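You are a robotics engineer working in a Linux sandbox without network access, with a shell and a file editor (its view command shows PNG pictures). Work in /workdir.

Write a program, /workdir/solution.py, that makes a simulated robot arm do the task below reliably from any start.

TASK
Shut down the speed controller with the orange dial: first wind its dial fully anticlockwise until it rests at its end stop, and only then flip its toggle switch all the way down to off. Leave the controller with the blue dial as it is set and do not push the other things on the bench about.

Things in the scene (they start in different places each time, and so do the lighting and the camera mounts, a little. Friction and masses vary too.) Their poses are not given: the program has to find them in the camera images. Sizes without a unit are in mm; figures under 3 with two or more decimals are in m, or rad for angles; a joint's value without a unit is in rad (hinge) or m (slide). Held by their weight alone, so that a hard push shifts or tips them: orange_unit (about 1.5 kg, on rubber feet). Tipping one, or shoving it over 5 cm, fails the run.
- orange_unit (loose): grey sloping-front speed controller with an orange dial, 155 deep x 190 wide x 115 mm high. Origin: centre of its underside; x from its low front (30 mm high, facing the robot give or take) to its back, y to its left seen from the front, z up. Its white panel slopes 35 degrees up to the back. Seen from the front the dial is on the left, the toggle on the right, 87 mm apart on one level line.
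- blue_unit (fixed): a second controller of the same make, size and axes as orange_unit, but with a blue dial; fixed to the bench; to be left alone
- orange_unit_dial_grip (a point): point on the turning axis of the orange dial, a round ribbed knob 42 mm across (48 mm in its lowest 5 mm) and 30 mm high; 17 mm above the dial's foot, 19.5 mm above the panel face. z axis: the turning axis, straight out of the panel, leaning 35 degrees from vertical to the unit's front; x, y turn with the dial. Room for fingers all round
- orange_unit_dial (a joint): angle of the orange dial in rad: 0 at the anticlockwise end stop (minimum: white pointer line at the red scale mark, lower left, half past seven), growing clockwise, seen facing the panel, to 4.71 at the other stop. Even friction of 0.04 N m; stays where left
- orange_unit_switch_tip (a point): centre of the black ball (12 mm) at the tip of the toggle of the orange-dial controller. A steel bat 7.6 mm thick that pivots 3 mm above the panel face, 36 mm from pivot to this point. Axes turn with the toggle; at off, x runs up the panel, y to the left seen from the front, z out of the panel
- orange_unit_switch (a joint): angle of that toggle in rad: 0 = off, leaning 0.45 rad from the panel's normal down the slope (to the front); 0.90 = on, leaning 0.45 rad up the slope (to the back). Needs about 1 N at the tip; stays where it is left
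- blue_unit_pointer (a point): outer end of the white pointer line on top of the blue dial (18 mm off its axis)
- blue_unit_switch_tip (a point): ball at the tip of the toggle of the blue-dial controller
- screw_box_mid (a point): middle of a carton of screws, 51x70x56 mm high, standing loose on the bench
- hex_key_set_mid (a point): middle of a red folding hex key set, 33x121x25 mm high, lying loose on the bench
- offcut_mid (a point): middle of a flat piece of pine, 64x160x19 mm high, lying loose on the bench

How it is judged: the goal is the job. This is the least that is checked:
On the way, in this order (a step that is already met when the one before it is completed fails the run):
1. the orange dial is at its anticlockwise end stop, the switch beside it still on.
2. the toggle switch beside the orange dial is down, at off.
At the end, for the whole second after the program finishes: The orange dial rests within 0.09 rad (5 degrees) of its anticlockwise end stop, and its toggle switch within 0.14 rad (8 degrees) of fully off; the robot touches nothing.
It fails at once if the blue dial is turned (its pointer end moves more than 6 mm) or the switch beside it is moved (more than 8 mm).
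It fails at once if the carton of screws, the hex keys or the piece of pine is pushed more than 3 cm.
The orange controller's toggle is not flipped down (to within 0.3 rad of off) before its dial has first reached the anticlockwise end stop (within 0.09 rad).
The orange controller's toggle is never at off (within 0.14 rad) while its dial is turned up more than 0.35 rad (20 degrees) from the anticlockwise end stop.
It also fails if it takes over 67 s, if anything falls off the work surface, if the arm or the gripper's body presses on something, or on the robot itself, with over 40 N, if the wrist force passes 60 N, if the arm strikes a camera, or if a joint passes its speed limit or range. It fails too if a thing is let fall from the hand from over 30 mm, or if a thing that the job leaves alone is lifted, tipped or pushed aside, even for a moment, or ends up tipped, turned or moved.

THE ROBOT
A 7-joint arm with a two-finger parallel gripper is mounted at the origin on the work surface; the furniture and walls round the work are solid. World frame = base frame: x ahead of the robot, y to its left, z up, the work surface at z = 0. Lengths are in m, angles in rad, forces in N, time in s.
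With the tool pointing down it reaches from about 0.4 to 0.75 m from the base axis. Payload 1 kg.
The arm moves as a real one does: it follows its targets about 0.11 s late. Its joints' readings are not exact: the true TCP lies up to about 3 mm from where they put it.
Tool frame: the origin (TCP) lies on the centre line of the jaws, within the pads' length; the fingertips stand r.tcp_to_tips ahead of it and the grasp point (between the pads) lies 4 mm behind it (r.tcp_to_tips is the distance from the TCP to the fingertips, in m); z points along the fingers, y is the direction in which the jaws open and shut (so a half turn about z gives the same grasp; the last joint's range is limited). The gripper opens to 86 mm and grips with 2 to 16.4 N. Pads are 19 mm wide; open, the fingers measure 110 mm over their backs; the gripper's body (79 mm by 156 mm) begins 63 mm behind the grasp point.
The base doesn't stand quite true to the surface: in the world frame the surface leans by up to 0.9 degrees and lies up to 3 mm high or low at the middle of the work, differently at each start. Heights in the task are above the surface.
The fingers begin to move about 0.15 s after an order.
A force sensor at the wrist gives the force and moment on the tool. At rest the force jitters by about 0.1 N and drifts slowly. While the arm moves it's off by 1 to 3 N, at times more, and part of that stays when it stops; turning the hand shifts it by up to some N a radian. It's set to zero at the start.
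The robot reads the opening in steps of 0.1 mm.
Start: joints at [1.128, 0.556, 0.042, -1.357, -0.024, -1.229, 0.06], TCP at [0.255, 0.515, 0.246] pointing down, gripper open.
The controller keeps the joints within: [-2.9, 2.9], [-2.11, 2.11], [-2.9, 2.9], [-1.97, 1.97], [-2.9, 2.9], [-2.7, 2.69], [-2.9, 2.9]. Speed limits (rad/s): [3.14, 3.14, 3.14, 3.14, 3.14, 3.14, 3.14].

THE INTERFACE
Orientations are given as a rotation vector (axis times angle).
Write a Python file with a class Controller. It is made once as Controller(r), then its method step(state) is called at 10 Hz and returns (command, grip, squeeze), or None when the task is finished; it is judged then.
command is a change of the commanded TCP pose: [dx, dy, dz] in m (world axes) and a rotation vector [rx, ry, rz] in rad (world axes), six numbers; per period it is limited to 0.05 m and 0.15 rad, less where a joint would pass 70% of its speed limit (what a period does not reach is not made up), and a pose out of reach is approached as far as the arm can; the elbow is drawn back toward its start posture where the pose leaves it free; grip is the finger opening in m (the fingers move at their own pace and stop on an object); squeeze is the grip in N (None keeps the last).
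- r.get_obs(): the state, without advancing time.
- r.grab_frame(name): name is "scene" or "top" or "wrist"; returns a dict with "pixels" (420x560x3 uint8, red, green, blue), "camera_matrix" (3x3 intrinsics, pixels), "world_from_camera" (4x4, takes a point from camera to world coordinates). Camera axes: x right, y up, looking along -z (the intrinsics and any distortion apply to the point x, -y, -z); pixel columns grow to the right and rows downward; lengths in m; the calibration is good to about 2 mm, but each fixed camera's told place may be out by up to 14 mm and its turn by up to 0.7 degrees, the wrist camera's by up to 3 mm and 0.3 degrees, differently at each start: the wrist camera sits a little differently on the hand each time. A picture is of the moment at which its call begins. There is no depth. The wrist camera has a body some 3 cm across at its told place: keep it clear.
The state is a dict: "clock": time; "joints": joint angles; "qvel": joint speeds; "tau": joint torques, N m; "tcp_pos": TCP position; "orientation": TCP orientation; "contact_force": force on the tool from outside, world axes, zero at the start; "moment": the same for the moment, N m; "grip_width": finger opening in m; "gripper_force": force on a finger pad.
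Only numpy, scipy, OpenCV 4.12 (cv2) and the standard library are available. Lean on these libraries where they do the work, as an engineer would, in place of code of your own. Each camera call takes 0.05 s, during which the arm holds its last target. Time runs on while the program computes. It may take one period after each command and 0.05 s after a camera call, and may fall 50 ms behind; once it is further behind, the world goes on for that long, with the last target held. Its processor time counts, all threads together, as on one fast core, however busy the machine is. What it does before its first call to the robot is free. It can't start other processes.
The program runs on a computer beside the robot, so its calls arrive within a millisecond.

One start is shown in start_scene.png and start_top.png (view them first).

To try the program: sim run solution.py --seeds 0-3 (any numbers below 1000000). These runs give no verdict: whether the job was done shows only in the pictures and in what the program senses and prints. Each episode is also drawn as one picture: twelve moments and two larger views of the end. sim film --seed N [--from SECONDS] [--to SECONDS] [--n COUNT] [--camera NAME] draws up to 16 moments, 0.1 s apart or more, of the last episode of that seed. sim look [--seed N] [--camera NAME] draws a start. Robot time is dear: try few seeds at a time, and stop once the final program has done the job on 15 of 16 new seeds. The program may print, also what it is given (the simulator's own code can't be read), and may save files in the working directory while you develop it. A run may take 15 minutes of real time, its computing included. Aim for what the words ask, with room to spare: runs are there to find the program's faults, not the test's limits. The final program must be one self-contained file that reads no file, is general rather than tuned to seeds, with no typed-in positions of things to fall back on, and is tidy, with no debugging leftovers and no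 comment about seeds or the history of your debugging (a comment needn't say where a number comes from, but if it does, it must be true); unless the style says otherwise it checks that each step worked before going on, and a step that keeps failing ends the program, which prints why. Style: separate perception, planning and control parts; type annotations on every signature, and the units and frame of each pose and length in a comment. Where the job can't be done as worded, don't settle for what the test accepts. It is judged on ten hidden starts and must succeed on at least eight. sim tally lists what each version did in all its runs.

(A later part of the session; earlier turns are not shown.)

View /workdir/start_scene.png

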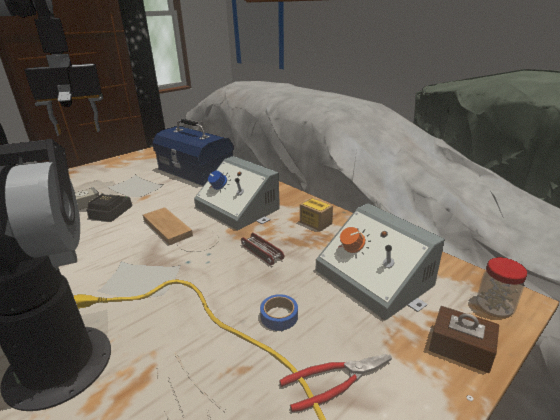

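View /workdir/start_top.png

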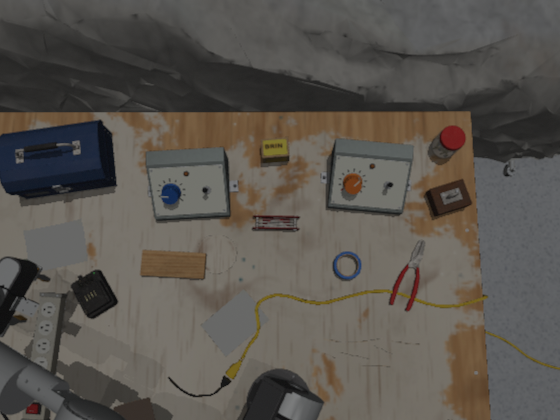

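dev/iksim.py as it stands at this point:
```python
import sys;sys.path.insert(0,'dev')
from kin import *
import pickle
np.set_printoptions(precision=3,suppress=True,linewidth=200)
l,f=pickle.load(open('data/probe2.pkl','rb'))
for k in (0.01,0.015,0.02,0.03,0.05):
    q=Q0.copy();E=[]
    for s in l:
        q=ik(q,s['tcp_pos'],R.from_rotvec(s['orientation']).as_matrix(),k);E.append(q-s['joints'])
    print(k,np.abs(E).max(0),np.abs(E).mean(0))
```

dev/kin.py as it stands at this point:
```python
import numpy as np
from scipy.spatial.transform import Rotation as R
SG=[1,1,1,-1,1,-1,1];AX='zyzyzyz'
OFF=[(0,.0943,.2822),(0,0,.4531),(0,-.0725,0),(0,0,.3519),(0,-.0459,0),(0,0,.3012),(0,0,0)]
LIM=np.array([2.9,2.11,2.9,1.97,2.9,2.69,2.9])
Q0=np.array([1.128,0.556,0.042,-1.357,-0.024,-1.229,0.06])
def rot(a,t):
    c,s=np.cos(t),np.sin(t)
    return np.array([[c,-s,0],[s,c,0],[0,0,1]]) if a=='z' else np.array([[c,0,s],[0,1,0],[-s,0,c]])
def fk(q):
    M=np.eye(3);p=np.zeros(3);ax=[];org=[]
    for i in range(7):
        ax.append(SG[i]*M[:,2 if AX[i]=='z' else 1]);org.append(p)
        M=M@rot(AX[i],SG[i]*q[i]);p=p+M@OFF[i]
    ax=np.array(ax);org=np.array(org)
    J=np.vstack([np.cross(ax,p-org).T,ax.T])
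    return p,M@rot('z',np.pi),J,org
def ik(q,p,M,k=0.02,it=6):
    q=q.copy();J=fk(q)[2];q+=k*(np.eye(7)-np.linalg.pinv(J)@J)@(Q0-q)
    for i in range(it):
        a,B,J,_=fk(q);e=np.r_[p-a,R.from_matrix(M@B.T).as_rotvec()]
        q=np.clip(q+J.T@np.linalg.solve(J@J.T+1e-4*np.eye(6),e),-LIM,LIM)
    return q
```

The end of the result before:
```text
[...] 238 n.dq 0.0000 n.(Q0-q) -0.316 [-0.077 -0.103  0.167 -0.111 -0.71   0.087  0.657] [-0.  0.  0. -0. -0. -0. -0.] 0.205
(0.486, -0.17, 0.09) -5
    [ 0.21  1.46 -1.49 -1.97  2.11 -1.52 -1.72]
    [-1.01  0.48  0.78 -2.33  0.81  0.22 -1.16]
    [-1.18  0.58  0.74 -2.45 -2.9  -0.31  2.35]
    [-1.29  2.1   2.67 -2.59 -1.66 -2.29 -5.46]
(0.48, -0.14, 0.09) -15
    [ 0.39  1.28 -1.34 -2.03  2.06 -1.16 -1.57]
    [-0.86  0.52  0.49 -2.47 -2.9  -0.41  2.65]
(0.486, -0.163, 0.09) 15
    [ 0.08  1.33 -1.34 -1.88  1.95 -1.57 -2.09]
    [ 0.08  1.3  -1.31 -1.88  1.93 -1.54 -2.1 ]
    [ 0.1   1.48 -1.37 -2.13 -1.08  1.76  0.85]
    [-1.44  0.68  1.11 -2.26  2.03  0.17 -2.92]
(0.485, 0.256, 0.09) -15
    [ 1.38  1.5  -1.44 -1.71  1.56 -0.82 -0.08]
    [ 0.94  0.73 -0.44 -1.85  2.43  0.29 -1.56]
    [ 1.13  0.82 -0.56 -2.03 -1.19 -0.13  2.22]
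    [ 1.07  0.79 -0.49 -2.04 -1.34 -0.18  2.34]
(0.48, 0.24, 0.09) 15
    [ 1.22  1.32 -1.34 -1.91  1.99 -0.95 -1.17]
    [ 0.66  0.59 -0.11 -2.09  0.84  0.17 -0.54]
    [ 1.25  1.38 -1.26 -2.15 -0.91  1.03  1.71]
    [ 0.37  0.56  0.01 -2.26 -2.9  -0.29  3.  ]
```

```bash
cd /workdir; cat > dev/null2.py <<'E'
import sys;sys.path.insert(0,'dev')
from kin import *
import pickle
np.set_printoptions(precision=4,suppress=True,linewidth=200)
l,f=pickle.load(open('data/probe2.pkl','rb'))
Q=np.array([s['joints'] for s in l])
A=[];b=[]
for i in range(2,len(Q)-4):
    q=(Q[i]+Q[i+2])/2;J=fk(q)[2];n=np.linalg.svd(J)[2][-1];n*=np.sign(n[2]) 
    A.append(n*(Q0-q));b.append(n@(Q[i+2]-Q[i])/2)
A=np.array(A);b=np.array(b)
for cols in ([0,1,2,3,4,5,6],[1,2,3,4,5],[2,4],[2,4,6],[0,1,2,3,4,5]):
    x=np.linalg.lstsq(A[:,cols],b,rcond=None)[0];print(cols,x,np.std(A[:,cols]@x-b),np.std(b))
E
python3 dev/null2.py
```

```text
[0, 1, 2, 3, 4, 5, 6] [-0.0163 -0.0885  0.0314  0.0937  0.0379  0.0167 -0.0042] 0.001834123434200829 0.00924421144512813
[1, 2, 3, 4, 5] [-0.1384  0.0661  0.1693  0.0272 -0.0381] 0.0021279783497149705 0.00924421144512813
[2, 4] [0.0016 0.0421] 0.0038832278789702685 0.00924421144512813
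[2, 4, 6] [0.0177 0.0438 0.0042] 0.0036470826425559896 0.00924421144512813
[0, 1, 2, 3, 4, 5] [-0.0145 -0.0306  0.0328  0.0529  0.0457  0.0418] 0.0020841323762910598 0.00924421144512813
```

```bash
cd /workdir; sed -i 's/q+=k\*(np.eye(7)-np.linalg.pinv(J)@J)@(Q0-q)/q+=(np.eye(7)-np.linalg.pinv(J)@J)@(k*(Q0-q))/; s/k=0.02,it=6/k=np.array([0,1,1,1,1,1,0])*.05,it=3/' dev/kin.py
cat > dev/iksim.py <<'E'
import sys;sys.path.insert(0,'dev')
from kin import *
import pickle
from scipy.optimize import least_squares
np.set_printoptions(precision=3,suppress=True,linewidth=200)
l,f=pickle.load(open('data/probe2.pkl','rb'))
Ms=R.from_rotvec([s['orientation'] for s in l]).as_matrix()
def err(k):
    q=Q0.copy();E=[]
    for s,M in zip(l,Ms):
        q=ik(q,s['tcp_pos'],M,k,2);E.append(q-s['joints'])
    return np.array(E)
for w in ([0,1,1,1,1,1,0],[0,0,1,0,1,0,0],[0,0,1,0,0,0,0],[0,1,1,1,1,0,0]):
  for k in (.03,.05,.1):
    E=err(np.array(w)*k);print(w,k,np.abs(E).max(0))
r=least_squares(lambda k:err(k).ravel(),np.array([0,1,1,1,1,1,0])*.05+1e-3,max_nfev=12);print(r.x,np.abs(err(r.x)).max(0))
E
python3 dev/iksim.py
```

```text
[0, 1, 1, 1, 1, 1, 0] 0.03 [0.055 0.043 0.071 0.042 0.278 0.028 0.246]
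[0, 1, 1, 1, 1, 1, 0] 0.05 [0.032 0.026 0.041 0.026 0.169 0.018 0.156]
[0, 1, 1, 1, 1, 1, 0] 0.1 [0.047 0.046 0.078 0.042 0.26  0.035 0.233]
[0, 0, 1, 0, 1, 0, 0] 0.03 [0.066 0.049 0.083 0.047 0.307 0.031 0.272]
[0, 0, 1, 0, 1, 0, 0] 0.05 [0.046 0.039 0.063 0.041 0.267 0.031 0.247]
[0, 0, 1, 0, 1, 0, 0] 0.1 [0.071 0.064 0.102 0.059 0.368 0.047 0.329]
[0, 0, 1, 0, 0, 0, 0] 0.03 [0.209 0.142 0.267 0.136 0.893 0.102 0.809]
[0, 0, 1, 0, 0, 0, 0] 0.05 [0.275 0.186 0.352 0.17  1.146 0.159 1.022]
[0, 0, 1, 0, 0, 0, 0] 0.1 [0.371 0.252 0.478 0.197 1.382 0.221 1.202]
[0, 1, 1, 1, 1, 0, 0] 0.03 [0.056 0.043 0.072 0.041 0.27  0.028 0.239]
[0, 1, 1, 1, 1, 0, 0] 0.05 [0.036 0.036 0.057 0.035 0.225 0.028 0.208]
[0, 1, 1, 1, 1, 0, 0] 0.1 [0.049 0.061 0.098 0.056 0.349 0.045 0.312]
[ 0.001 -0.108  0.054  0.118  0.041  0.032 -0.003] [0.008 0.007 0.012 0.005 0.033 0.004 0.03 ]
```

```bash
cd /workdir; cat > dev/reach.py <<'E'
import sys;sys.path.insert(0,'dev')
from kin import *
import pickle
from scipy.spatial.transform import Slerp
np.set_printoptions(precision=2,suppress=True,linewidth=200)
K=np.array([0.001,-0.108,0.054,0.118,0.041,0.032,-0.003])
def ori(yaw,b,phi):
    P=R.from_euler('z',yaw,degrees=True)*R.from_euler('y',-35,degrees=True)
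    return P*R.from_euler('z',-phi,degrees=True)*R.from_euler('y',b,degrees=True)*R.from_euler('x',np.pi),P.as_matrix()[:,2]
def go(q,p,M,n):
    a,B,_,_=fk(q);s=Slerp([0,1],R.from_matrix([B,M.as_matrix()]))
    for t in np.linspace(0,1,n): q=ik(q,a+(p-a)*t,s(t).as_matrix(),K)
    return q
for p,yaw in [((.475,-.135,.095),-17),((.475,-.135,.095),17),((.486,-.17,.095),-5),((.475,.23,.095),17),((.475,.23,.095),-17),((.57,.27,.095),-17),((.56,-.18,.095),17)]:
  p=np.array(p);print(p,yaw)
  for b in (20,25,30,35):
    M,n=ori(yaw,35,0);q=go(Q0.copy(),p+[0,0,.12],M,30)
    out=[];q0=go(q,p,ori(yaw,b,0)[0],20)
    for sg in (1,-1):
        q=q0.copy();o=[]
        for phi in np.arange(0,91,3):
            M,n=ori(yaw,b,sg*phi);q=ik(q,p,M.as_matrix(),K)
            if phi%15==0:o.append(q[3] if np.linalg.norm(fk(q)[0]-p)<.001 else np.nan)
        out.append(o);out.append(q)
    print('  ',b,np.array(out[2][::-1]+out[0][1:]),out[3],out[1])
l,f=pickle.load(open('data/probe2.pkl','rb'))
Ms=R.from_rotvec([s['orientation'] for s in l]).as_matrix();F=np.array([s['contact_force'] for s in l])
A=(Ms-Ms[0]).reshape(-1,3);x=np.linalg.lstsq(A,F.ravel(),rcond=None)[0];res=(F.ravel()-A@x).reshape(-1,3);print(x,res.std(0),np.abs(res).max(0))
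E
python3 dev/reach.py
```

```text
[ 0.47 -0.14  0.1 ] -17
   20 [  nan   nan   nan   nan   nan   nan -1.97 -1.97   nan   nan   nan   nan   nan] [ 0.64  0.93 -0.76 -1.97  0.14  0.12 -1.08] [-0.42  0.61 -0.28 -1.97  1.66 -0.68 -0.36]
   25 [  nan   nan   nan -1.96 -1.92 -1.9  -1.89 -1.89 -1.91 -1.95   nan   nan   nan] [ 0.72  1.04 -0.84 -1.97 -0.04  0.07 -0.79] [-0.56  0.62 -0.17 -1.97  1.56 -0.72 -0.35]
   30 [  nan   nan -1.95 -1.9  -1.86 -1.83 -1.81 -1.82 -1.84 -1.88 -1.94   nan   nan] [ 0.77  1.12 -0.89 -1.97 -0.21  0.   -0.56] [-0.67  0.64 -0.08 -1.97  1.47 -0.77 -0.32]
   35 [  nan   nan -1.9  -1.84 -1.79 -1.75 -1.73 -1.74 -1.76 -1.81 -1.88 -1.96   nan] [ 0.8   1.18 -0.9  -1.97 -0.36 -0.09 -0.36] [-0.76  0.67 -0.01 -1.97  1.39 -0.83 -0.3 ]
[ 0.47 -0.14  0.1 ] 17
   20 [  nan   nan   nan   nan   nan   nan -1.93 -1.88 -1.84 -1.82 -1.81 -1.83 -1.86] [-0.13  0.23 -0.09 -1.97  0.08  0.33 -2.04] [-0.63  0.68 -0.06 -1.86  1.02 -0.9  -0.3 ]
   25 [  nan   nan   nan   nan   nan -1.94 -1.87 -1.81 -1.76 -1.74 -1.74 -1.76 -1.79] [ 0.2   0.45 -0.36 -1.97  0.14  0.45 -1.95] [-0.65  0.72 -0.05 -1.79  0.97 -0.99 -0.26]
   30 [  nan   nan   nan   nan   nan -1.89 -1.81 -1.74 -1.69 -1.66 -1.66 -1.68 -1.73] [ 0.44  0.63 -0.55 -1.97  0.18  0.51 -1.79] [-0.67  0.77 -0.03 -1.73  0.92 -1.09 -0.23]
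   35 [  nan   nan   nan   nan -1.93 -1.83 -1.74 -1.67 -1.61 -1.59 -1.59 -1.61 -1.66] [ 0.63  0.83 -0.7  -1.97  0.2   0.55 -1.61] [-0.69  0.81 -0.02 -1.66  0.88 -1.18 -0.2 ]
[ 0.49 -0.17  0.1 ] -5
   20 [  nan   nan   nan   nan   nan -1.94 -1.9  -1.88 -1.87 -1.88 -1.9  -1.94   nan] [ 0.33  0.73 -0.54 -1.97  0.2   0.29 -1.57] [-0.72  0.62  0.02 -1.97  1.25 -0.66 -0.23]
   25 [  nan   nan   nan   nan -1.92 -1.87 -1.82 -1.8  -1.79 -1.8  -1.83 -1.87 -1.93] [ 0.5   0.89 -0.71 -1.97  0.11  0.29 -1.31] [-0.75  0.66  0.02 -1.93  1.19 -0.77 -0.2 ]
   30 [  nan   nan   nan -1.92 -1.86 -1.8  -1.75 -1.72 -1.71 -1.72 -1.76 -1.81 -1.88] [ 0.62  1.04 -0.83 -1.97  0.01  0.26 -1.06] [-0.78  0.7   0.02 -1.88  1.14 -0.87 -0.18]
   35 [  nan   nan -1.95 -1.87 -1.79 -1.72 -1.67 -1.64 -1.63 -1.65 -1.68 -1.74 -1.82] [ 0.71  1.18 -0.92 -1.97 -0.09  0.22 -0.84] [-0.81  0.74  0.03 -1.82  1.09 -0.96 -0.16]
[0.47 0.23 0.1 ] 17
   20 [  nan   nan -1.94 -1.91 -1.89 -1.88 -1.88 -1.9  -1.93   nan   nan   nan   nan] [ 1.34  1.   -0.79 -1.97 -0.29  0.   -0.53] [ 0.23  0.57 -0.1  -1.97  1.77 -0.49 -0.33]
   25 [  nan -1.93 -1.88 -1.84 -1.82 -1.8  -1.81 -1.82 -1.86 -1.91   nan   nan   nan] [ 1.37  1.05 -0.81 -1.97 -0.42 -0.09 -0.35] [ 0.12  0.59 -0.03 -1.97  1.68 -0.56 -0.31]
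   30 [-1.95 -1.88 -1.82 -1.78 -1.74 -1.73 -1.73 -1.75 -1.79 -1.85 -1.92   nan   nan] [ 1.39  1.07 -0.79 -1.95 -0.53 -0.21 -0.21] [ 0.03  0.62  0.03 -1.97  1.6  -0.64 -0.3 ]
   35 [-1.91 -1.83 -1.76 -1.71 -1.67 -1.65 -1.65 -1.67 -1.72 -1.78 -1.86 -1.96   nan] [ 1.38  1.08 -0.74 -1.91 -0.62 -0.34 -0.11] [-0.05  0.66  0.08 -1.97  1.52 -0.71 -0.28]
[0.47 0.23 0.1 ] -17
   20 [-1.76 -1.73 -1.72 -1.72 -1.73 -1.76 -1.8  -1.86 -1.92   nan   nan   nan   nan] [ 1.13  0.9  -0.43 -1.76 -0.56 -0.7   0.13] [ 0.61  0.5  -0.01 -1.97  0.66  0.33  1.65]
   25 [-1.69 -1.66 -1.64 -1.64 -1.66 -1.7  -1.75 -1.82 -1.9    nan   nan   nan   nan] [ 1.09  0.92 -0.38 -1.69 -0.56 -0.84  0.13] [ 0.37  0.35  0.2  -1.97  0.45  0.4   1.79]
   30 [-1.62 -1.58 -1.56 -1.56 -1.59 -1.64 -1.7  -1.78 -1.88   nan   nan   nan   nan] [ 1.06  0.95 -0.33 -1.62 -0.57 -0.98  0.13] [-1.61 -1.97 -1.75 -1.97 -0.37 -2.29  0.89]
   35 [-1.54 -1.5  -1.48 -1.48 -1.51 -1.57 -1.64 -1.74 -1.84 -1.97   nan   nan   nan] [ 1.03  0.99 -0.29 -1.54 -0.57 -1.11  0.13] [ 0.64  0.72 -0.57 -1.97  2.37 -0.81 -0.27]
[0.57 0.27 0.1 ] -17
   20 [-1.45 -1.41 -1.39 -1.39 -1.41 -1.44 -1.49 -1.55 -1.62 -1.69 -1.76 -1.83 -1.88] [ 0.94  0.98 -0.31 -1.45 -0.58 -0.87  0.01] [ 0.68  0.71 -0.18 -1.88  0.64  0.14  1.68]
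   25 [-1.36 -1.32 -1.29 -1.3  -1.32 -1.37 -1.43 -1.51 -1.59 -1.69 -1.79 -1.89   nan] [ 0.93  1.02 -0.27 -1.36 -0.59 -1.01  0.01] [ 0.37  0.63  0.19 -1.97  0.66  0.28  1.49]
   30 [-1.28 -1.22 -1.19 -1.2  -1.23 -1.29 -1.36 -1.46 -1.57 -1.68 -1.81 -1.97   nan] [ 0.91  1.06 -0.23 -1.28 -0.6  -1.15  0.01] [ 0.02  0.6   0.58 -1.97  0.65  0.39  1.37]
   35 [-1.18 -1.11 -1.08 -1.09 -1.13 -1.2  -1.29 -1.41 -1.53 -1.67 -1.82   nan   nan] [ 0.89  1.11 -0.19 -1.18 -0.62 -1.28  0.  ] [-0.33  0.64  0.97 -1.97  0.68  0.49  1.21]
[ 0.56 -0.18  0.1 ] 17
   20 [  nan   nan -1.97 -1.89 -1.8  -1.72 -1.65 -1.59 -1.55 -1.53 -1.53 -1.54 -1.58] [-0.24  0.6  -0.04 -1.97 -0.06  0.3  -1.96] [-0.65  0.78  0.03 -1.58  0.88 -0.94 -0.06]
   25 [  nan   nan -1.94 -1.85 -1.76 -1.67 -1.58 -1.51 -1.47 -1.44 -1.44 -1.47 -1.51] [ 0.03  0.71 -0.32 -1.97 -0.11  0.4  -1.75] [-0.68  0.82  0.05 -1.51  0.84 -1.04 -0.03]
   30 [  nan   nan -1.92 -1.82 -1.71 -1.61 -1.51 -1.43 -1.38 -1.35 -1.35 -1.38 -1.44] [ 0.25  0.86 -0.55 -1.97 -0.11  0.47 -1.56] [-0.7   0.87  0.08 -1.44  0.8  -1.14 -0.  ]
   35 [  nan   nan -1.89 -1.78 -1.66 -1.55 -1.44 -1.35 -1.29 -1.26 -1.26 -1.3  -1.36] [ 0.41  1.02 -0.73 -1.97 -0.11  0.52 -1.36] [-0.73  0.92  0.11 -1.36  0.76 -1.24  0.03]
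[ 4.31 -1.24  0.14] [0.32 0.35 0.3 ] [1.34 1.44 0.91]
```

```bash
cd /workdir; python3 - <<'E'
import pickle,cv2,numpy as np
fr=pickle.load(open('data/s0.pkl','rb'))
def proj(f,P):
    T=f['world_from_camera'];K=f['camera_matrix'];c=(np.array(P)-T[:3,3])@T[:3,:3]
    return np.c_[K[0,2]+K[0,0]*c[:,0]/-c[:,2],K[1,2]+K[1,1]*c[:,1]/c[:,2]]
out=[]
for c,(x0,y0) in (('top',(0,100)),('scene',(130,90))):
    f=fr[c];im=cv2.resize(cv2.convertScaleAbs(f['pixels'][y0:y0+140,x0:x0+200,::-1],alpha=1.8),None,fx=4,fy=4,interpolation=cv2.INTER_CUBIC)
    for z in (0,.06,.12):
        P=((proj(f,[(.53,.40,z),(.68,.40,z),(.68,.66,z),(.53,.66,z)])-[x0,y0]+.5)*4).astype(np.int32)
        cv2.polylines(im,[P],True,(0,255,int(z*2000)),1)
    out.append(im)
l,f=pickle.load(open('data/probe2.pkl','rb'))
a=cv2.resize(f[2][1]['pixels'][20:220,130:416,::-1],(800,560),interpolation=cv2.INTER_CUBIC)
b=cv2.resize(f[6][1]['pixels'][130:330,130:416,::-1],(800,560),interpolation=cv2.INTER_CUBIC)
cv2.imwrite('m.png',np.vstack([np.hstack(out),np.hstack([a,b])]))
im=f[2][1]['pixels']
print(im[163,330:350]);print(im[150:170:2,200]);print(im[150,205:235:2])
E
```

View /workdir/m.png

```text
[[ 2  0  0]
 [14 14 15]
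 [ 6  3 12]
 [ 9 10  9]
 [11 12 11]
 [15 18 18]
 [ 6  1  8]
 [18 14 15]
 [ 2  3  6]
 [18 21 22]
 [ 7  7  0]
 [14  9 15]
 [19 18 15]
 [ 7  1  9]
 [ 8  8 12]
 [10 12 12]
 [12  9 11]
 [ 7  2  0]
 [47 48 47]
 [78 77 75]]
[[177  81  13]
 [179  87  21]
 [178  83  18]
 [177  84  15]
 [174  80  12]
 [178  85  23]
 [175  84  18]
 [178  84  19]
 [177  83  19]
 [176  82  17]]
[[179  86  20]
 [180  85  20]
 [178  84  18]
 [177  82  12]
 [158  75  17]
 [157  71  12]
 [165  84  38]
 [135 107  94]
 [ 88  48  24]
 [ 86  65  57]
 [ 89  48  24]
 [ 95  48   7]
 [ 88  41   6]
 [ 86  37   3]
 [ 89  38   2]]
```

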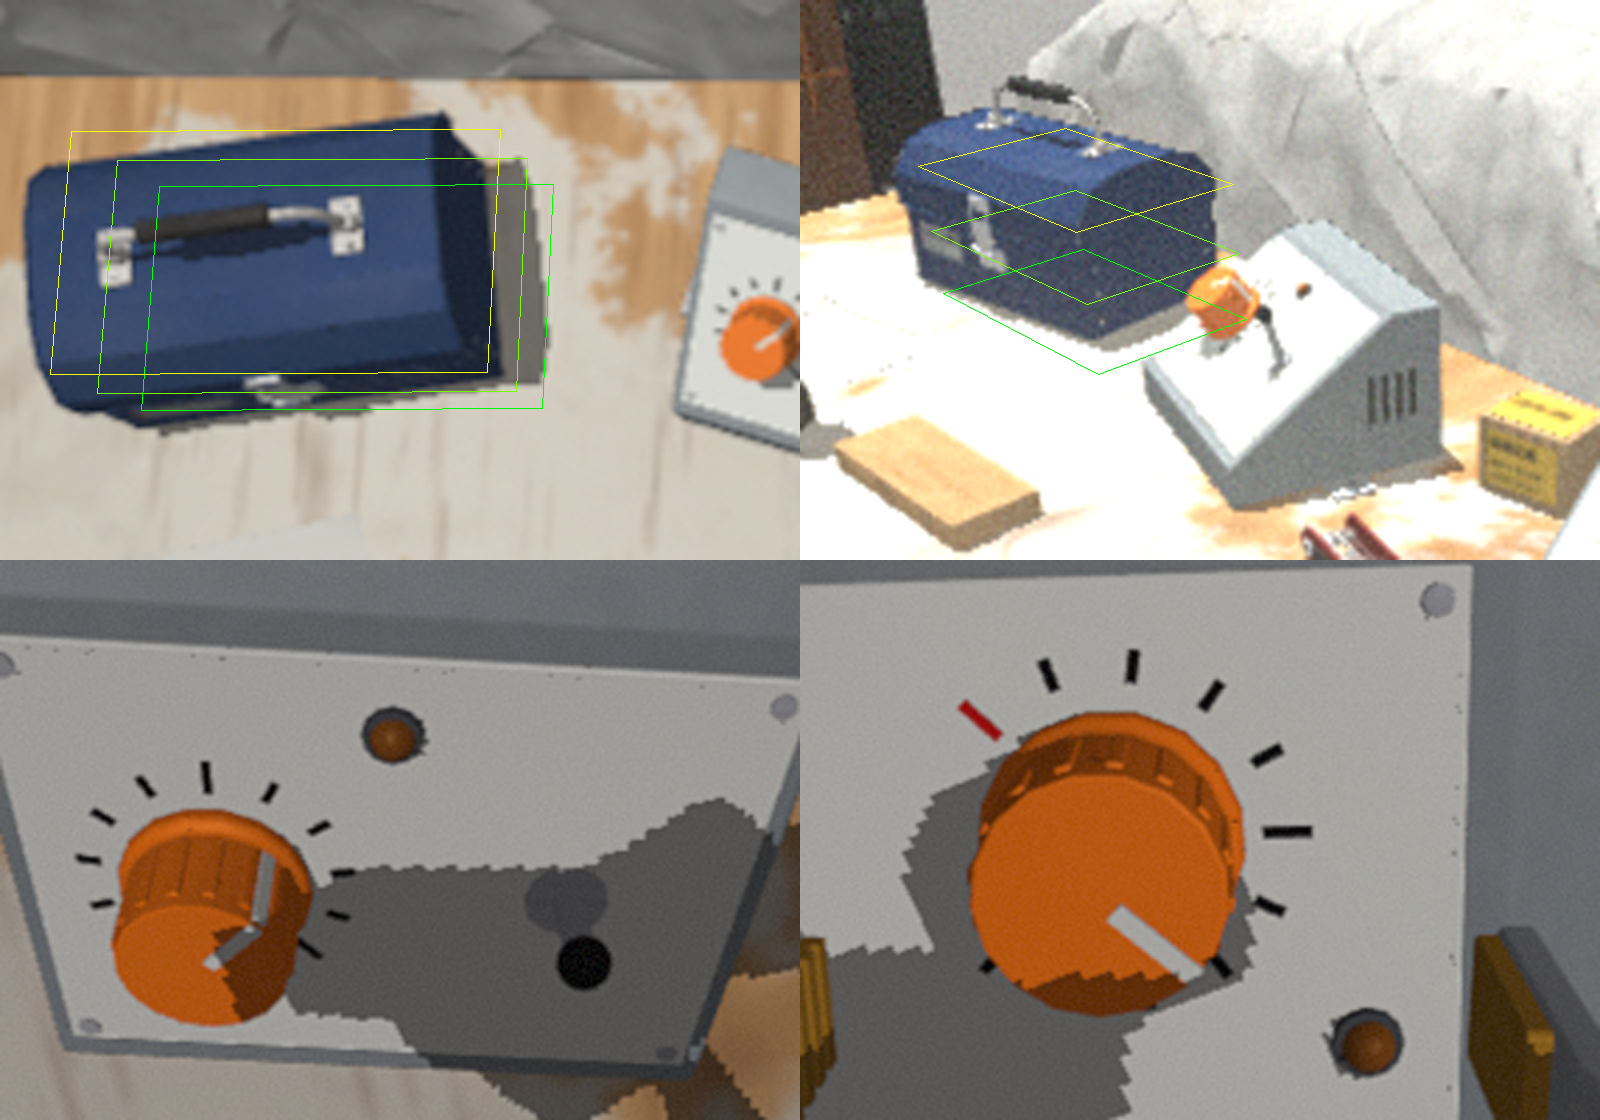

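```bash
cd /workdir; cat > solution.py <<'E'
"""Shut down the speed controller with the orange dial: dial to its end stop, then switch off.

The top camera finds the orange dial; the wrist camera then measures the unit from several sides.
Square to the panel the arm's wrist would be too near its base, so the hand leans up the slope and
winds the dial in short strokes about the dial's axis. A light grip slips at the end stop. The
toggle is pinched by its ball and led along its arc. Both results are checked with the camera.

Lengths are in m, angles in rad, forces in N, times in s. Frames:
  world  the robot's base frame, z up
  panel  origin where the dial's axis meets the panel face; x up the slope, y to the left seen
         from the front, z out of the panel
  tool   origin at the TCP; z along the fingers, y along the jaws' travel, wrist camera towards +x
"""
from __future__ import annotations

from dataclasses import dataclass, replace
from typing import Any, Callable, Generator, Optional

import cv2
import numpy as np
from scipy.optimize import least_squares, minimize_scalar
from scipy.spatial.transform import Rotation

Array = np.ndarray
Command = tuple[Array, float, float]  # TCP step (world; m, rad), opening (m), squeeze (N)
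Motion = Generator[Command, None, Any]

# The controller unit.
PANEL_SLOPE = np.radians(35.0)
DIAL_ROUGH_HEIGHT = 0.08  # m above the bench; only to aim the first close look
DIAL_TOP = 0.0325  # m, panel z
DIAL_DIAMETER = 0.042  # m
DIAL_RIMS = ((0.024, 0.0025), (0.024, 0.0075), (0.021, DIAL_TOP))  # (radius, panel z), m
DIAL_RANGE = 4.71  # rad, clockwise from the end stop
POINTER_AT_STOP = np.radians(135.0)  # about panel z, from panel x
TOGGLE_PIVOT = np.array([0.0, -0.087, 0.003])  # m, panel frame
TOGGLE_LENGTH = 0.036  # m
TOGGLE_ON = 0.90  # rad; off is 0
BALL_DIAMETER = 0.012  # m

# The robot.
PERIOD = 0.1  # s
WRIST_TO_TCP = 0.30  # m, along tool z
FULL_OPENING = 0.086  # m


class StepFailed(Exception):
    """A step of the job did not work; the message says why."""


@dataclass(frozen=True)
class Pose:
    """A frame: its origin (m) and orientation in the world frame."""

    position: Array
    rotation: Rotation

    def to_world(self, points: Array) -> Array:
        """Take points (m) from this frame to the world frame."""
        return self.position + self.rotation.apply(points)

    def shifted(self, shift: Array) -> Pose:
        """The same frame moved by `shift` (m, world axes)."""
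        return Pose(self.position + shift, self.rotation)


def ball_in_panel(toggle_angle: float) -> Array:
    """Centre of the toggle's ball (m, panel frame)."""
    lean = toggle_angle - TOGGLE_ON / 2
    return TOGGLE_PIVOT + TOGGLE_LENGTH * np.array([np.sin(lean), 0.0, np.cos(lean)])


def panel_rotation(yaw: float) -> Rotation:
    """Orientation (world) of the panel of a unit that stands level, turned by `yaw` about z."""
    return Rotation.from_euler("ZY", [yaw, -PANEL_SLOPE])


def bearing(point: Array) -> float:
    """Direction (rad about world z) from the robot's base to a world point."""
    return float(np.arctan2(point[1], point[0]))


# ------------------------------------------------------------------------------------ perception

def unit_circle(count: int) -> Array:
    """Evenly spaced unit vectors, count x 2."""
    angles = np.linspace(0.0, 2 * np.pi, count, endpoint=False)
    return np.column_stack([np.cos(angles), np.sin(angles)])


OUTLINE_DIRECTIONS = unit_circle(24)  # in the image
DIAL_RIM_POINTS = np.vstack([np.column_stack([radius * unit_circle(48), np.full(48, height)])
                             for radius, height in DIAL_RIMS])  # m, panel frame


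@dataclass(frozen=True)
class View:
    """A picture and the camera that took it (camera axes: x right, y up, looking along -z)."""

    pixels: Array
    intrinsics: Array
    camera: Pose

    @staticmethod
    def from_frame(frame: dict[str, Array]) -> View:
        pose = np.asarray(frame["world_from_camera"], float)
        return View(frame["pixels"], np.asarray(frame["camera_matrix"], float),
                    Pose(pose[:3, 3], Rotation.from_matrix(pose[:3, :3])))

    def remounted(self, mount_error: Array) -> View:
        """The view with its camera moved by a shift (m) and a turn (rad), in camera axes."""
        rotation = self.camera.rotation * Rotation.from_rotvec(mount_error[3:])
        return replace(self, camera=Pose(self.camera.to_world(mount_error[:3]), rotation))

    def project(self, points: Array) -> Array:
        """Pixel (column, row) of world points."""
        local = self.camera.rotation.apply(points - self.camera.position, inverse=True)
        image = (local * [1, -1, -1]) @ self.intrinsics.T
        return image[..., :2] / image[..., 2:]

    def point_at_height(self, pixel: Array, height: float) -> Array:
        """World point at world z = `height` that is seen at `pixel`."""
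        ray = self.camera.rotation.apply(np.linalg.solve(self.intrinsics, [*pixel, 1]) * [1, -1, -1])
        return self.camera.position + ray * (height - self.camera.position[2]) / ray[2]

    def size_in_pixels(self, length: float, point: Array) -> float:
        """Apparent size of `length` (m) at a world point."""
        depth = -self.camera.rotation.apply(point - self.camera.position, inverse=True)[2]
        return float(self.intrinsics[0, 0] * length / depth)


@dataclass(frozen=True)
class Sighting:
    """What one wrist view shows of the unit, in pixels."""

    view: View
    outline: Array  # how far the dial's outline reaches along each of OUTLINE_DIRECTIONS
    ball: Optional[Array]  # centre of the toggle's ball, if it was seen


def outline_reach(points: Array) -> Array:
    """How far a set of pixels reaches along each of OUTLINE_DIRECTIONS."""
    return (points @ OUTLINE_DIRECTIONS.T).max(axis=0)


def find_dial(view: View, min_saturation: int) -> Array:
    """Convex outline (pixels) of the most vivid orange patch of about the dial's size and shape."""
    hsv = cv2.cvtColor(cv2.GaussianBlur(view.pixels, (3, 3), 0.6), cv2.COLOR_RGB2HSV)
    mask = cv2.inRange(hsv, (5, min_saturation, 35), (17, 255, 255))
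    mask = cv2.morphologyEx(mask, cv2.MORPH_OPEN, np.ones((3, 3), np.uint8))
    mask = cv2.morphologyEx(mask, cv2.MORPH_CLOSE, np.ones((3, 3), np.uint8))
    candidates = []
    for contour in cv2.findContours(mask, cv2.RETR_EXTERNAL, cv2.CHAIN_APPROX_SIMPLE)[0]:
        hull = cv2.convexHull(contour)
        centre, radius = cv2.minEnclosingCircle(hull)
        expected = view.size_in_pixels(DIAL_DIAMETER, view.point_at_height(centre, DIAL_ROUGH_HEIGHT))
        if 0.7 < 2 * radius / expected < 1.7 and cv2.contourArea(contour) > 0.45 * np.pi * radius**2:
            inside = cv2.drawContours(np.zeros_like(mask), [contour], 0, 255, cv2.FILLED)
            candidates.append((cv2.mean(hsv, inside)[1], hull[:, 0].astype(float)))
    if not candidates:
        raise StepFailed("the orange dial is not to be seen")
    return max(candidates, key=lambda candidate: candidate[0])[1]


def rough_dial_position(view: View, outline: Array) -> Array:
    """World position of the dial's middle from one outline, taking its height as known."""
    centre = cv2.minEnclosingCircle(outline.astype(np.float32))[0]
    return view.point_at_height(centre, DIAL_ROUGH_HEIGHT)


def find_ball(view: View, places: Array, tolerance: float) -> Optional[Array]:
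    """Pixel centre of a black ball seen within `tolerance` (m) of one of `places` (m, world)."""
    size = view.size_in_pixels(BALL_DIAMETER, places.mean(axis=0))
    allowed = np.zeros(view.pixels.shape[:2], np.uint8)
    for column, row in np.rint(view.project(places)).astype(int).tolist():
        cv2.circle(allowed, (column, row), round(size * tolerance / BALL_DIAMETER), 255, cv2.FILLED)
    if not allowed.any():
        return None
    grey = cv2.GaussianBlur(cv2.cvtColor(view.pixels, cv2.COLOR_RGB2GRAY), (5, 5), 0.9)
    darkest = cv2.minMaxLoc(cv2.blur(grey, (round(size / 2),) * 2), allowed)[0]
    brush = cv2.getStructuringElement(cv2.MORPH_ELLIPSE, (5, 5))
    best, best_roundness = None, 0.72
    for contrast in (10, 16, 24, 34):
        mask = cv2.morphologyEx((grey < darkest + contrast).astype(np.uint8), cv2.MORPH_OPEN, brush)
        for contour in cv2.findContours(mask, cv2.RETR_EXTERNAL, cv2.CHAIN_APPROX_NONE)[0]:
            (column, row), radius = cv2.minEnclosingCircle(contour)
            if not (0.75 < 2 * radius / size < 1.3 and allowed[int(row), int(column)]):
                continue
            moments = cv2.moments(contour)
            roundness = moments["m00"] / (np.pi * radius**2)
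            if roundness > best_roundness:
                best = np.array([moments["m10"], moments["m01"]]) / moments["m00"]
                best_roundness = roundness
    return best


class UnitTracker:
    """Fits the panel's pose, and the wrist camera's mounting error, to the wrist views so far."""

    SATURATION = 175
    # Standard deviations: of the bench's lean (rad), the camera's place (m) and its turn (rad).
    LEAN_SD, MOUNT_SD = 0.007, np.array([0.0015] * 3 + [0.002] * 3)
    MAX_MISFIT = 3.0  # pixels

    def __init__(self, overview: View) -> None:
        outline = find_dial(overview, self.SATURATION)
        dial = rough_dial_position(overview, outline)
        yaws = bearing(dial) + np.radians(np.arange(-70, 71))
        dial_middle = np.array([0.0, 0.0, DIAL_TOP / 2])  # m, panel frame
        places = dial + np.array([panel_rotation(yaw).apply(ball_in_panel(TOGGLE_ON) - dial_middle)
                                  for yaw in yaws])
        ball = find_ball(overview, places, 0.014)
        if ball is None:
            raise StepFailed("no toggle is to be seen beside the orange dial")
        yaw = yaws[np.linalg.norm(overview.project(places) - ball, axis=1).argmin()]
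        origin = dial - panel_rotation(yaw).apply(dial_middle)
        # Panel origin (m, world), yaw, lean about world x and y, camera mounting error.
        self._estimate = np.concatenate([origin, [yaw], np.zeros(8)])
        self._sightings = [Sighting(overview, outline_reach(outline), ball)]
        self._fit()

    @property
    def panel(self) -> Pose:
        """The panel frame in the world frame."""
        return self._panel_of(self._estimate)

    def add(self, view: View) -> None:
        """Refine the fit with another view, taken while the toggle is on."""
        ball = find_ball(self._corrected(view), self.panel.to_world(ball_in_panel(TOGGLE_ON)[None]), 0.010)
        self._sightings.append(Sighting(view, outline_reach(find_dial(view, self.SATURATION)), ball))
        self._fit()

    def dial_angle(self, view: View) -> float:
        """The dial's angle clockwise from its end stop, from the direction of its white line."""
        radius = 0.016  # m: the part of the dial's top that is searched
        x, y = np.meshgrid(*[np.linspace(-radius, radius, 97)] * 2)
        top = np.column_stack([x.ravel(), y.ravel(), np.full(x.size, DIAL_TOP)])
        where = self._corrected(view).project(self.panel.to_world(top)).astype(np.float32)
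        face = cv2.remap(view.pixels, where.reshape(*x.shape, 2), None, cv2.INTER_LINEAR)
        saturation = cv2.cvtColor(cv2.GaussianBlur(face, (5, 5), 1.0), cv2.COLOR_RGB2HSV)[..., 1]
        disc = np.hypot(x, y) < radius
        pale = disc & (saturation < 0.55 * np.median(saturation[disc]))
        count, labels, stats, _ = cv2.connectedComponentsWithStats(pale.astype(np.uint8))
        if count < 2:
            raise StepFailed("the dial's pointer is not to be seen")
        line = top[(labels == 1 + stats[1:, cv2.CC_STAT_AREA].argmax()).ravel(), :2]
        spread, axes = np.linalg.eigh(np.cov(line.T))
        if spread[1] < 5 * spread[0] or spread[1] < 0.002**2:
            raise StepFailed("the mark on the dial does not look like its pointer")
        along = axes[:, 1] * np.sign(axes[:, 1] @ line.mean(axis=0))
        dead_zone = (2 * np.pi - DIAL_RANGE) / 2
        angle = POINTER_AT_STOP - np.arctan2(along[1], along[0])
        return float((angle + dead_zone) % (2 * np.pi) - dead_zone)

    def toggle_angle(self, view: View) -> float:
        """The toggle's angle from off, from where its ball is seen."""
        view = self._corrected(view)
        angles = np.linspace(-0.2, TOGGLE_ON + 0.2, 131)
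        places = self.panel.to_world(np.array([ball_in_panel(angle) for angle in angles]))
        ball = find_ball(view, places, 0.007)
        if ball is None:
            raise StepFailed("the toggle's ball is not to be seen")
        return float(angles[np.linalg.norm(view.project(places) - ball, axis=1).argmin()])

    @staticmethod
    def _panel_of(estimate: Array) -> Pose:
        lean = Rotation.from_rotvec([*estimate[4:6], 0.0])
        return Pose(estimate[:3], lean * panel_rotation(estimate[3]))

    def _corrected(self, view: View) -> View:
        return view.remounted(self._estimate[6:])

    def _residuals(self, estimate: Array) -> Array:
        """Misfits in pixels, followed by those of the priors in standard deviations."""
        panel = self._panel_of(estimate)
        rims, ball = panel.to_world(DIAL_RIM_POINTS), panel.to_world(ball_in_panel(TOGGLE_ON))
        misfits = []
        for sighting in self._sightings:
            view = sighting.view.remounted(estimate[6:])
            misfits.append(0.5 * (outline_reach(view.project(rims)) - sighting.outline))
            if sighting.ball is not None:
                misfits.append(view.project(ball) - sighting.ball)
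        return np.concatenate([*misfits, estimate[4:6] / self.LEAN_SD, estimate[6:] / self.MOUNT_SD])

    def _fit(self) -> None:
        fit = least_squares(self._residuals, self._estimate, loss="soft_l1", x_scale=0.002,
                            ftol=1e-4, max_nfev=25)
        if np.sqrt(np.mean(fit.fun**2)) > self.MAX_MISFIT:
            raise StepFailed("the pictures do not fit the shape of the controller")
        self._estimate = fit.x


# -------------------------------------------------------------------------------------- planning

class Planner:
    """TCP poses (world frame) for looking at the unit and for working its dial and toggle."""

    DIAL_LEAN = np.radians(30.0)  # of the fingers from the dial's axis, about the jaws' travel
    DIAL_PINCH = np.array([0.0, 0.0, 0.024])  # m, panel frame: fingertips clear the dial's skirt
    PINCH_TO_TIPS = 0.007  # m: how far behind the fingertips things are held
    MAX_STROKE = np.radians(100.0)
    MAX_MID_STROKE = np.radians(35.0)  # keeps the hand's swing over the unit itself
    DIAL_OVERTRAVEL = 0.2  # rad, taken up by the grip slipping at the end stop
    TOGGLE_OVERTRAVEL = 0.15  # rad, likewise

    def __init__(self, tcp_to_tips: float) -> None:
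        self._pinch_in_tool = np.array([0.0, 0.0, tcp_to_tips - self.PINCH_TO_TIPS])  # m

    @staticmethod
    def overview(dial: Array) -> Pose:
        """Hand pointing down, with the camera about 0.3 m above the dial (m, world)."""
        outward = Rotation.from_euler("z", bearing(dial))
        return Pose(dial + outward.apply([-0.04, -0.03, 0.16]), outward * Rotation.from_euler("x", np.pi))

    def at_dial(self, panel: Pose, turn: float, standoff: float = 0.0) -> Pose:
        """Jaws round the dial, `turn` clockwise about its axis and `standoff` (m) out along it."""
        rotation = panel.rotation * Rotation.from_euler("ZYX", [-turn, self.DIAL_LEAN, np.pi])
        return self._pinching(panel.to_world(self.DIAL_PINCH + [0.0, 0.0, standoff]), rotation)

    def at_toggle(self, panel: Pose, angle: float, standoff: float = 0.0) -> Pose:
        """Hand pointing down, `standoff` (m) above the ball of a toggle that is at `angle`."""
        rotation = panel.rotation * Rotation.from_euler("YX", [PANEL_SLOPE, np.pi])
        return self._pinching(panel.to_world(ball_in_panel(angle)) + [0.0, 0.0, standoff], rotation)

    def stroke(self, panel: Pose, dial_angle: float) -> tuple[float, float]:
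        """First and last turn of the next of the fewest equal strokes that pass the end stop.

        The stroke is centred where the wrist is farthest from the base, which opens the elbow most.
        """
        def wrist_nearness(turn: float) -> float:
            wrist = self.at_dial(panel, turn).to_world(np.array([0.0, 0.0, -WRIST_TO_TCP]))
            return -float(np.hypot(wrist[0], wrist[1]))

        middle = minimize_scalar(wrist_nearness, bounds=(-self.MAX_MID_STROKE, self.MAX_MID_STROKE),
                                 method="bounded", options={"xatol": 0.01}).x
        travel = max(dial_angle, 0.0) + self.DIAL_OVERTRAVEL
        length = travel / np.ceil(travel / self.MAX_STROKE)
        return middle + length / 2, middle - length / 2

    def _pinching(self, point: Array, rotation: Rotation) -> Pose:
        return Pose(point - rotation.apply(self._pinch_in_tool), rotation)


# --------------------------------------------------------------------------------------- control

class ForceSense:
    """The outside force on the tool, less the sensor's offset, which turns with the hand."""

    def __init__(self) -> None:
        self._turns: list[Array] = []
        self._readings: list[Array] = []
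        self._offset = np.zeros(3)  # N, tool axes
        self._zero = np.zeros(3)  # N, world axes

    def record(self, rotation: Rotation, reading: Array) -> None:
        self._turns.append(rotation.as_matrix())
        self._readings.append(reading)

    def calibrate(self) -> None:
        """Fit the offset; nothing may have been touched yet."""
        turns = np.array(self._turns) - np.mean(self._turns, axis=0)
        readings = np.array(self._readings) - np.mean(self._readings, axis=0)
        self._offset = np.linalg.lstsq(turns.reshape(-1, 3), readings.ravel(), rcond=0.02)[0]

    def tare(self) -> None:
        """Take the last few readings as no force."""
        self._zero = self._unbiased(3)

    def force(self) -> Array:
        """N, world axes."""
        return self._unbiased(1) - self._zero

    def _unbiased(self, count: int) -> Array:
        return np.mean(self._readings[-count:] - np.array(self._turns[-count:]) @ self._offset, axis=0)


class Arm:
    """Smooth, force-guarded TCP motions and finger moves, each a generator of commands."""

    SPEED, TURN_RATE = 0.25, 1.1  # m/s and rad/s, mean over a move
    FORCE_LIMIT = 15.0  # N
    # While holding, the hand gives way by GIVE (m per N and period) to force over GIVE_ABOVE (N).
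    GIVE, GIVE_ABOVE, MAX_GIVE = 0.00008, 1.0, 0.006

    def __init__(self, state: dict[str, Any]) -> None:
        self.sense = ForceSense()
        self.observe(state)
        self._target = self.pose  # the pose commanded so far
        self._given = np.zeros(3)  # m, world axes: how far the hand has given way
        self._opening, self._squeeze = FULL_OPENING, 5.0
        self._holding = False

    def observe(self, state: dict[str, Any]) -> None:
        self.pose = Pose(np.array(state["tcp_pos"]), Rotation.from_rotvec(state["orientation"]))
        self.width = float(state["grip_width"])
        self.clock = float(state["clock"])
        self.sense.record(self.pose.rotation, np.array(state["contact_force"]))

    def follow(self, path: Callable[[float], Pose], duration: float, guarded: bool = True) -> Motion:
        """Go along path(0) .. path(1), easing in and out."""
        count = max(int(np.ceil(duration / PERIOD)), 1)
        for phase in np.arange(1, count + 1) / count:
            if guarded and np.linalg.norm(self.sense.force()) > self.FORCE_LIMIT:
                raise StepFailed("the hand met with too much force")
            yield self._command(path((1 - np.cos(np.pi * phase)) / 2))

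    def move(self, goal: Pose, speed: float = SPEED, guarded: bool = True) -> Motion:
        """Go to `goal`, swinging round the base rather than cutting in towards it."""
        self._target, self._given = self._target, np.zeros(3)
        start = self._target
        swing = bearing(goal.position) - bearing(start.position)
        turn = (goal.rotation * start.rotation.inv()).as_rotvec()
        unswung_goal = Rotation.from_euler("z", -swing).apply(goal.position)

        def path(share: float) -> Pose:
            position = start.position + share * (unswung_goal - start.position)
            return Pose(Rotation.from_euler("z", share * swing).apply(position),
                        Rotation.from_rotvec(share * turn) * start.rotation)

        duration = max(np.linalg.norm(goal.position - start.position) / speed,
                       np.linalg.norm(turn) / self.TURN_RATE, 0.4)
        yield from self.follow(path, duration, guarded)
        yield from self.wait(0.4)
        if np.linalg.norm(self.pose.position - goal.position) > 0.008:
            raise StepFailed("the arm did not reach its goal")

    def wait(self, duration: float) -> Motion:
        hold = self._target.shifted(-self._given)
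        for _ in range(round(duration / PERIOD)):
            yield self._command(hold)

    def set_opening(self, opening: float) -> None:
        """Have the fingers go to `opening` (m) during the motions that follow."""
        self._opening, self._holding = opening, False

    def release(self, opening: float) -> Motion:
        self.set_opening(opening)
        yield from self._await_fingers()

    def pinch(self, width: float, squeeze: float) -> Motion:
        """Close on something that is `width` (m) across, with `squeeze` (N)."""
        self.sense.tare()
        self._opening, self._squeeze, self._holding = 0.0, squeeze, True
        yield from self._await_fingers()
        if abs(self.width - width) > 0.004:
            raise StepFailed(f"the fingers closed to {self.width * 1000:.0f} mm, not {width * 1000:.0f} mm")

    def _await_fingers(self) -> Motion:
        yield from self.wait(0.3)
        for _ in range(25):
            before = self.width
            yield from self.wait(PERIOD)
            if abs(self.width - before) < 0.0003:
                return

    def _command(self, pose: Pose) -> Command:
        if self._holding:
            force = self.sense.force()
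            excess = force * max(0.0, 1 - self.GIVE_ABOVE / (np.linalg.norm(force) + 1e-9))
            self._given = np.clip(self._given + self.GIVE * excess, -self.MAX_GIVE, self.MAX_GIVE)
        pose = pose.shifted(self._given)
        step = np.concatenate([pose.position - self._target.position,
                               (pose.rotation * self._target.rotation.inv()).as_rotvec()])
        self._target = pose
        return step, self._opening, self._squeeze


class Controller:
    """Runs the job step by step, checking each step and trying it again if it fails."""

    ATTEMPTS = 3
    TIME_LIMIT = 64.0  # s
    STANDOFF = 0.05  # m, from which the dial and the toggle are looked at and approached
    APPROACH_SPEED = 0.05  # m/s
    WIND_RATE = 0.8  # rad/s, mean over a stroke
    DIAL_OPENING, DIAL_SQUEEZE = 0.064, 5.0  # m, N
    TOGGLE_OPENING, TOGGLE_SQUEEZE = 0.036, 3.0  # m, N
    DIAL_TOLERANCE, TOGGLE_TOLERANCE = 0.05, 0.09  # rad, on the camera's readings

    def __init__(self, r: Any) -> None:
        self._robot = r
        self._plan = Planner(r.tcp_to_tips)
        self._arm = Arm(r.get_obs())
        self._unit: UnitTracker
        self._job = self._run()

    def step(self, state: dict[str, Any]) -> Optional[Command]:
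        self._arm.observe(state)
        return next(self._job, None)

    def _run(self) -> Motion:
        try:
            yield from self._attempt(self._locate, "finding the controller")
            yield from self._attempt(self._wind_dial, "winding the dial")
            yield from self._attempt(self._flip_toggle, "flipping the toggle")
            print("Done: the dial is at its end stop and the switch is off.")
        except StepFailed as failure:
            print(f"Stopped: {failure}")

    def _attempt(self, action: Callable[[], Motion], name: str) -> Motion:
        for _ in range(self.ATTEMPTS):
            try:
                yield from action()
                return
            except StepFailed as failure:
                print(f"Trouble in {name}: {failure}")
                yield from self._back_off()
        raise StepFailed(f"{name} failed {self.ATTEMPTS} times")

    def _back_off(self) -> Motion:
        """Let go, and draw the hand back along its fingers."""
        yield from self._arm.release(self.DIAL_OPENING)
        pose = self._arm.pose
        away = pose.rotation.apply([0.0, 0.0, -self.STANDOFF])
        yield from self._arm.move(pose.shifted(away), guarded=False)
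        self._arm.sense.tare()

    def _look(self, camera: str = "wrist") -> View:
        return View.from_frame(self._robot.grab_frame(camera))

    def _locate(self) -> Motion:
        arm, top = self._arm, self._look("top")
        yield from arm.move(self._plan.overview(rough_dial_position(top, find_dial(top, 150))), guarded=False)
        self._unit = UnitTracker(self._look())
        first, last = self._plan.stroke(self._unit.panel, self._plan.MAX_STROKE - self._plan.DIAL_OVERTRAVEL - 0.01)
        for turn in (last, first):
            yield from arm.move(self._plan.at_dial(self._unit.panel, turn, self.STANDOFF), guarded=False)
            self._unit.add(self._look())
        arm.sense.calibrate()
        arm.sense.tare()

    def _wind_dial(self) -> Motion:
        arm, plan, panel = self._arm, self._plan, self._unit.panel
        angle = self._unit.dial_angle(self._look())
        first, last = plan.stroke(panel, angle)
        arm.set_opening(self.DIAL_OPENING)
        yield from arm.move(plan.at_dial(panel, first, self.STANDOFF))
        yield from arm.move(plan.at_dial(panel, first), self.APPROACH_SPEED)
        while True:
            yield from arm.pinch(DIAL_DIAMETER, self.DIAL_SQUEEZE)
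            yield from self._swing(first, last, self.WIND_RATE)
            yield from arm.release(self.DIAL_OPENING)
            before, angle = angle, self._unit.dial_angle(self._look())
            if abs(angle) < self.DIAL_TOLERANCE and first - last > before + plan.DIAL_OVERTRAVEL / 2:
                break
            if before - angle < 0.5 * min(first - last, before):
                raise StepFailed(f"the dial does not follow the hand; it reads {angle:.2f} rad")
            here = last
            first, last = plan.stroke(panel, angle)
            yield from self._swing(here, first, arm.TURN_RATE)
        yield from arm.move(plan.at_dial(panel, last, self.STANDOFF), 2 * self.APPROACH_SPEED)

    def _swing(self, first: float, last: float, rate: float) -> Motion:
        """Turn the hand about the dial's axis at a mean `rate` (rad/s)."""
        panel = self._unit.panel
        yield from self._arm.follow(lambda share: self._plan.at_dial(panel, first + share * (last - first)),
                                    max(abs(last - first) / rate, 0.6))
        yield from self._arm.wait(0.3)

    def _flip_toggle(self) -> Motion:
        arm, plan = self._arm, self._plan
        yield from arm.move(plan.at_toggle(self._unit.panel, TOGGLE_ON, self.STANDOFF))
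        view = self._look()
        self._unit.add(view)
        panel, start = self._unit.panel, self._unit.toggle_angle(view)
        arm.set_opening(self.TOGGLE_OPENING)
        yield from arm.move(plan.at_toggle(panel, start), self.APPROACH_SPEED)
        yield from arm.pinch(BALL_DIAMETER, self.TOGGLE_SQUEEZE)
        travel = start + plan.TOGGLE_OVERTRAVEL
        yield from arm.follow(lambda share: plan.at_toggle(panel, start - share * travel), 1.5)
        yield from arm.wait(0.3)
        yield from arm.release(self.DIAL_OPENING)
        yield from arm.move(plan.at_toggle(panel, 0.0, self.STANDOFF), 2 * self.APPROACH_SPEED)
        view = self._look()
        angle = self._unit.toggle_angle(view)
        if angle > self.TOGGLE_TOLERANCE:
            raise StepFailed(f"the toggle is still {angle:.2f} rad from off")
E
cat > dev/tail.py <<'E'

import pickle as _pk
_Base=Controller
np.set_printoptions(precision=4,suppress=True,linewidth=200)
def _wrap(cls,name):
    f=getattr(cls,name)
    def g(s,*a):
        v=f(s,*a); print('   ',name,round(v,3)); return v
    setattr(cls,name,g)
_wrap(UnitTracker,'dial_angle');_wrap(UnitTracker,'toggle_angle')
_f=UnitTracker._fit
def _fit(s):
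    _f(s); r=s._residuals(s._estimate); e=s._estimate
    print('    fit',e[:3].round(4),np.degrees(e[3:6]).round(2),(e[6:9]*1e3).round(1),'rms %.2f'%np.sqrt(np.mean(r**2)),s._sightings[-1].ball is not None)
UnitTracker._fit=_fit
class Controller(_Base):
    def __init__(s,r):
        s.log=[];s.frames=[];super().__init__(r)
    def _look(s,camera='wrist'):
        f=s._robot.grab_frame(camera);s.frames.append((s._arm.clock,camera,f));return View.from_frame(f)
    def step(s,st):
        c=super().step(st);a=s._arm
        s.log.append(dict(st,F=a.sense.force(),hold=a._holding,given=a._given.copy(),tgt=a._target.position))
        if c is None:
            i=int(abs(s.frames[0][2]['world_from_camera'][0,3])*1e6)
            _pk.dump((s.log,s.frames),open('data/run_%d.pkl'%i,'wb'))
            Q=np.array([l['joints'] for l in s.log]);F=np.array([np.linalg.norm(l['F']) for l in s.log]);H=np.array([l['hold'] for l in s.log])
            print('    id',i,'max|q|',np.abs(Q).max(0).round(2),'Fhold %.1f'%(F[H].max() if H.any() else 0),'give %.1f'%(1e3*max(np.linalg.norm(l['given']) for l in s.log)))
        return c
E
cat > dev/run.sh <<'E'
cd /workdir; cat solution.py dev/tail.py > dev/dbg.py; sim run dev/dbg.py --seeds $1
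E
sh dev/run.sh 0-1
```

```text
seed 0: ran (29.15 s)
  peaks (forces smoothed over 0.04 s; joint_speed as a share of its limit): {'wrist_N': 10.03, 'joint_speed': 0.32}
  printed:
        fit [0.5528 0.24   0.0685] [-17.81  -0.    -0.02] [-0.  0. -0.] rms 0.68 True
        fit [0.5553 0.2404 0.0748] [-18.09  -0.34   0.07] [-0.1  0.6  4. ] rms 0.71 True
        fit [0.5561 0.2411 0.074 ] [-17.8   -0.16   0.  ] [-0.1  1.9  3.4] rms 0.98 True
        dial_angle 3.072
        dial_angle 4.628
    Trouble in winding the dial: the dial does not follow the hand; it reads 4.63 rad
        dial_angle 1.476
        dial_angle -0.017
    Trouble in flipping the toggle: the pictures do not fit the shape of the controller
    Trouble in flipping the toggle: the pictures do not fit the shape of the controller
    Trouble in flipping the toggle: the pictures do not fit the shape of the controller
    Stopped: flipping the toggle failed 3 times
        id 278712 max|q| [1.13 0.98 0.23 1.59 0.71 1.23 0.87] Fhold 10.6 give 6.2
seed 1: ran (32.8 s)
  peaks (forces smoothed over 0.04 s; joint_speed as a share of its limit): {'wrist_N': 7.26, 'joint_speed': 0.39}
  printed:
        fit [ 0.5063 -0.1775  0.0624] [16.21  0.03  0.04] [ 0. -0.  0.] rms 0.93 True
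        fit [ 0.5063 -0.1815  0.0664] [15.25 -0.17 -0.01] [2.9 0.9 0.1] rms 1.07 True
        fit [ 0.5057 -0.1796  0.0715] [15.19 -0.19  0.01] [1.7 0.9 5.4] rms 1.16 False
        dial_angle 1.639
    Trouble in winding the dial: the mark on the dial does not look like its pointer
        dial_angle 0.697
    Trouble in winding the dial: the mark on the dial does not look like its pointer
        dial_angle -0.037
        dial_angle -0.034
        fit [ 0.5049 -0.1798  0.0724] [15.13 -0.2  -0.04] [ 1.5 -0.2  4.3] rms 1.09 True
        toggle_angle 0.88
        toggle_angle -0.04
    Done: the dial is at its end stop and the switch is off.
        id 285231 max|q| [1.13 0.73 0.33 1.87 0.71 1.23 0.8 ] Fhold 7.7 give 2.5
seed 0 drawn, picture: /workdir/pics/film_16_0.png
seed 1 drawn, picture: /workdir/pics/film_16_1.png
2 run
```

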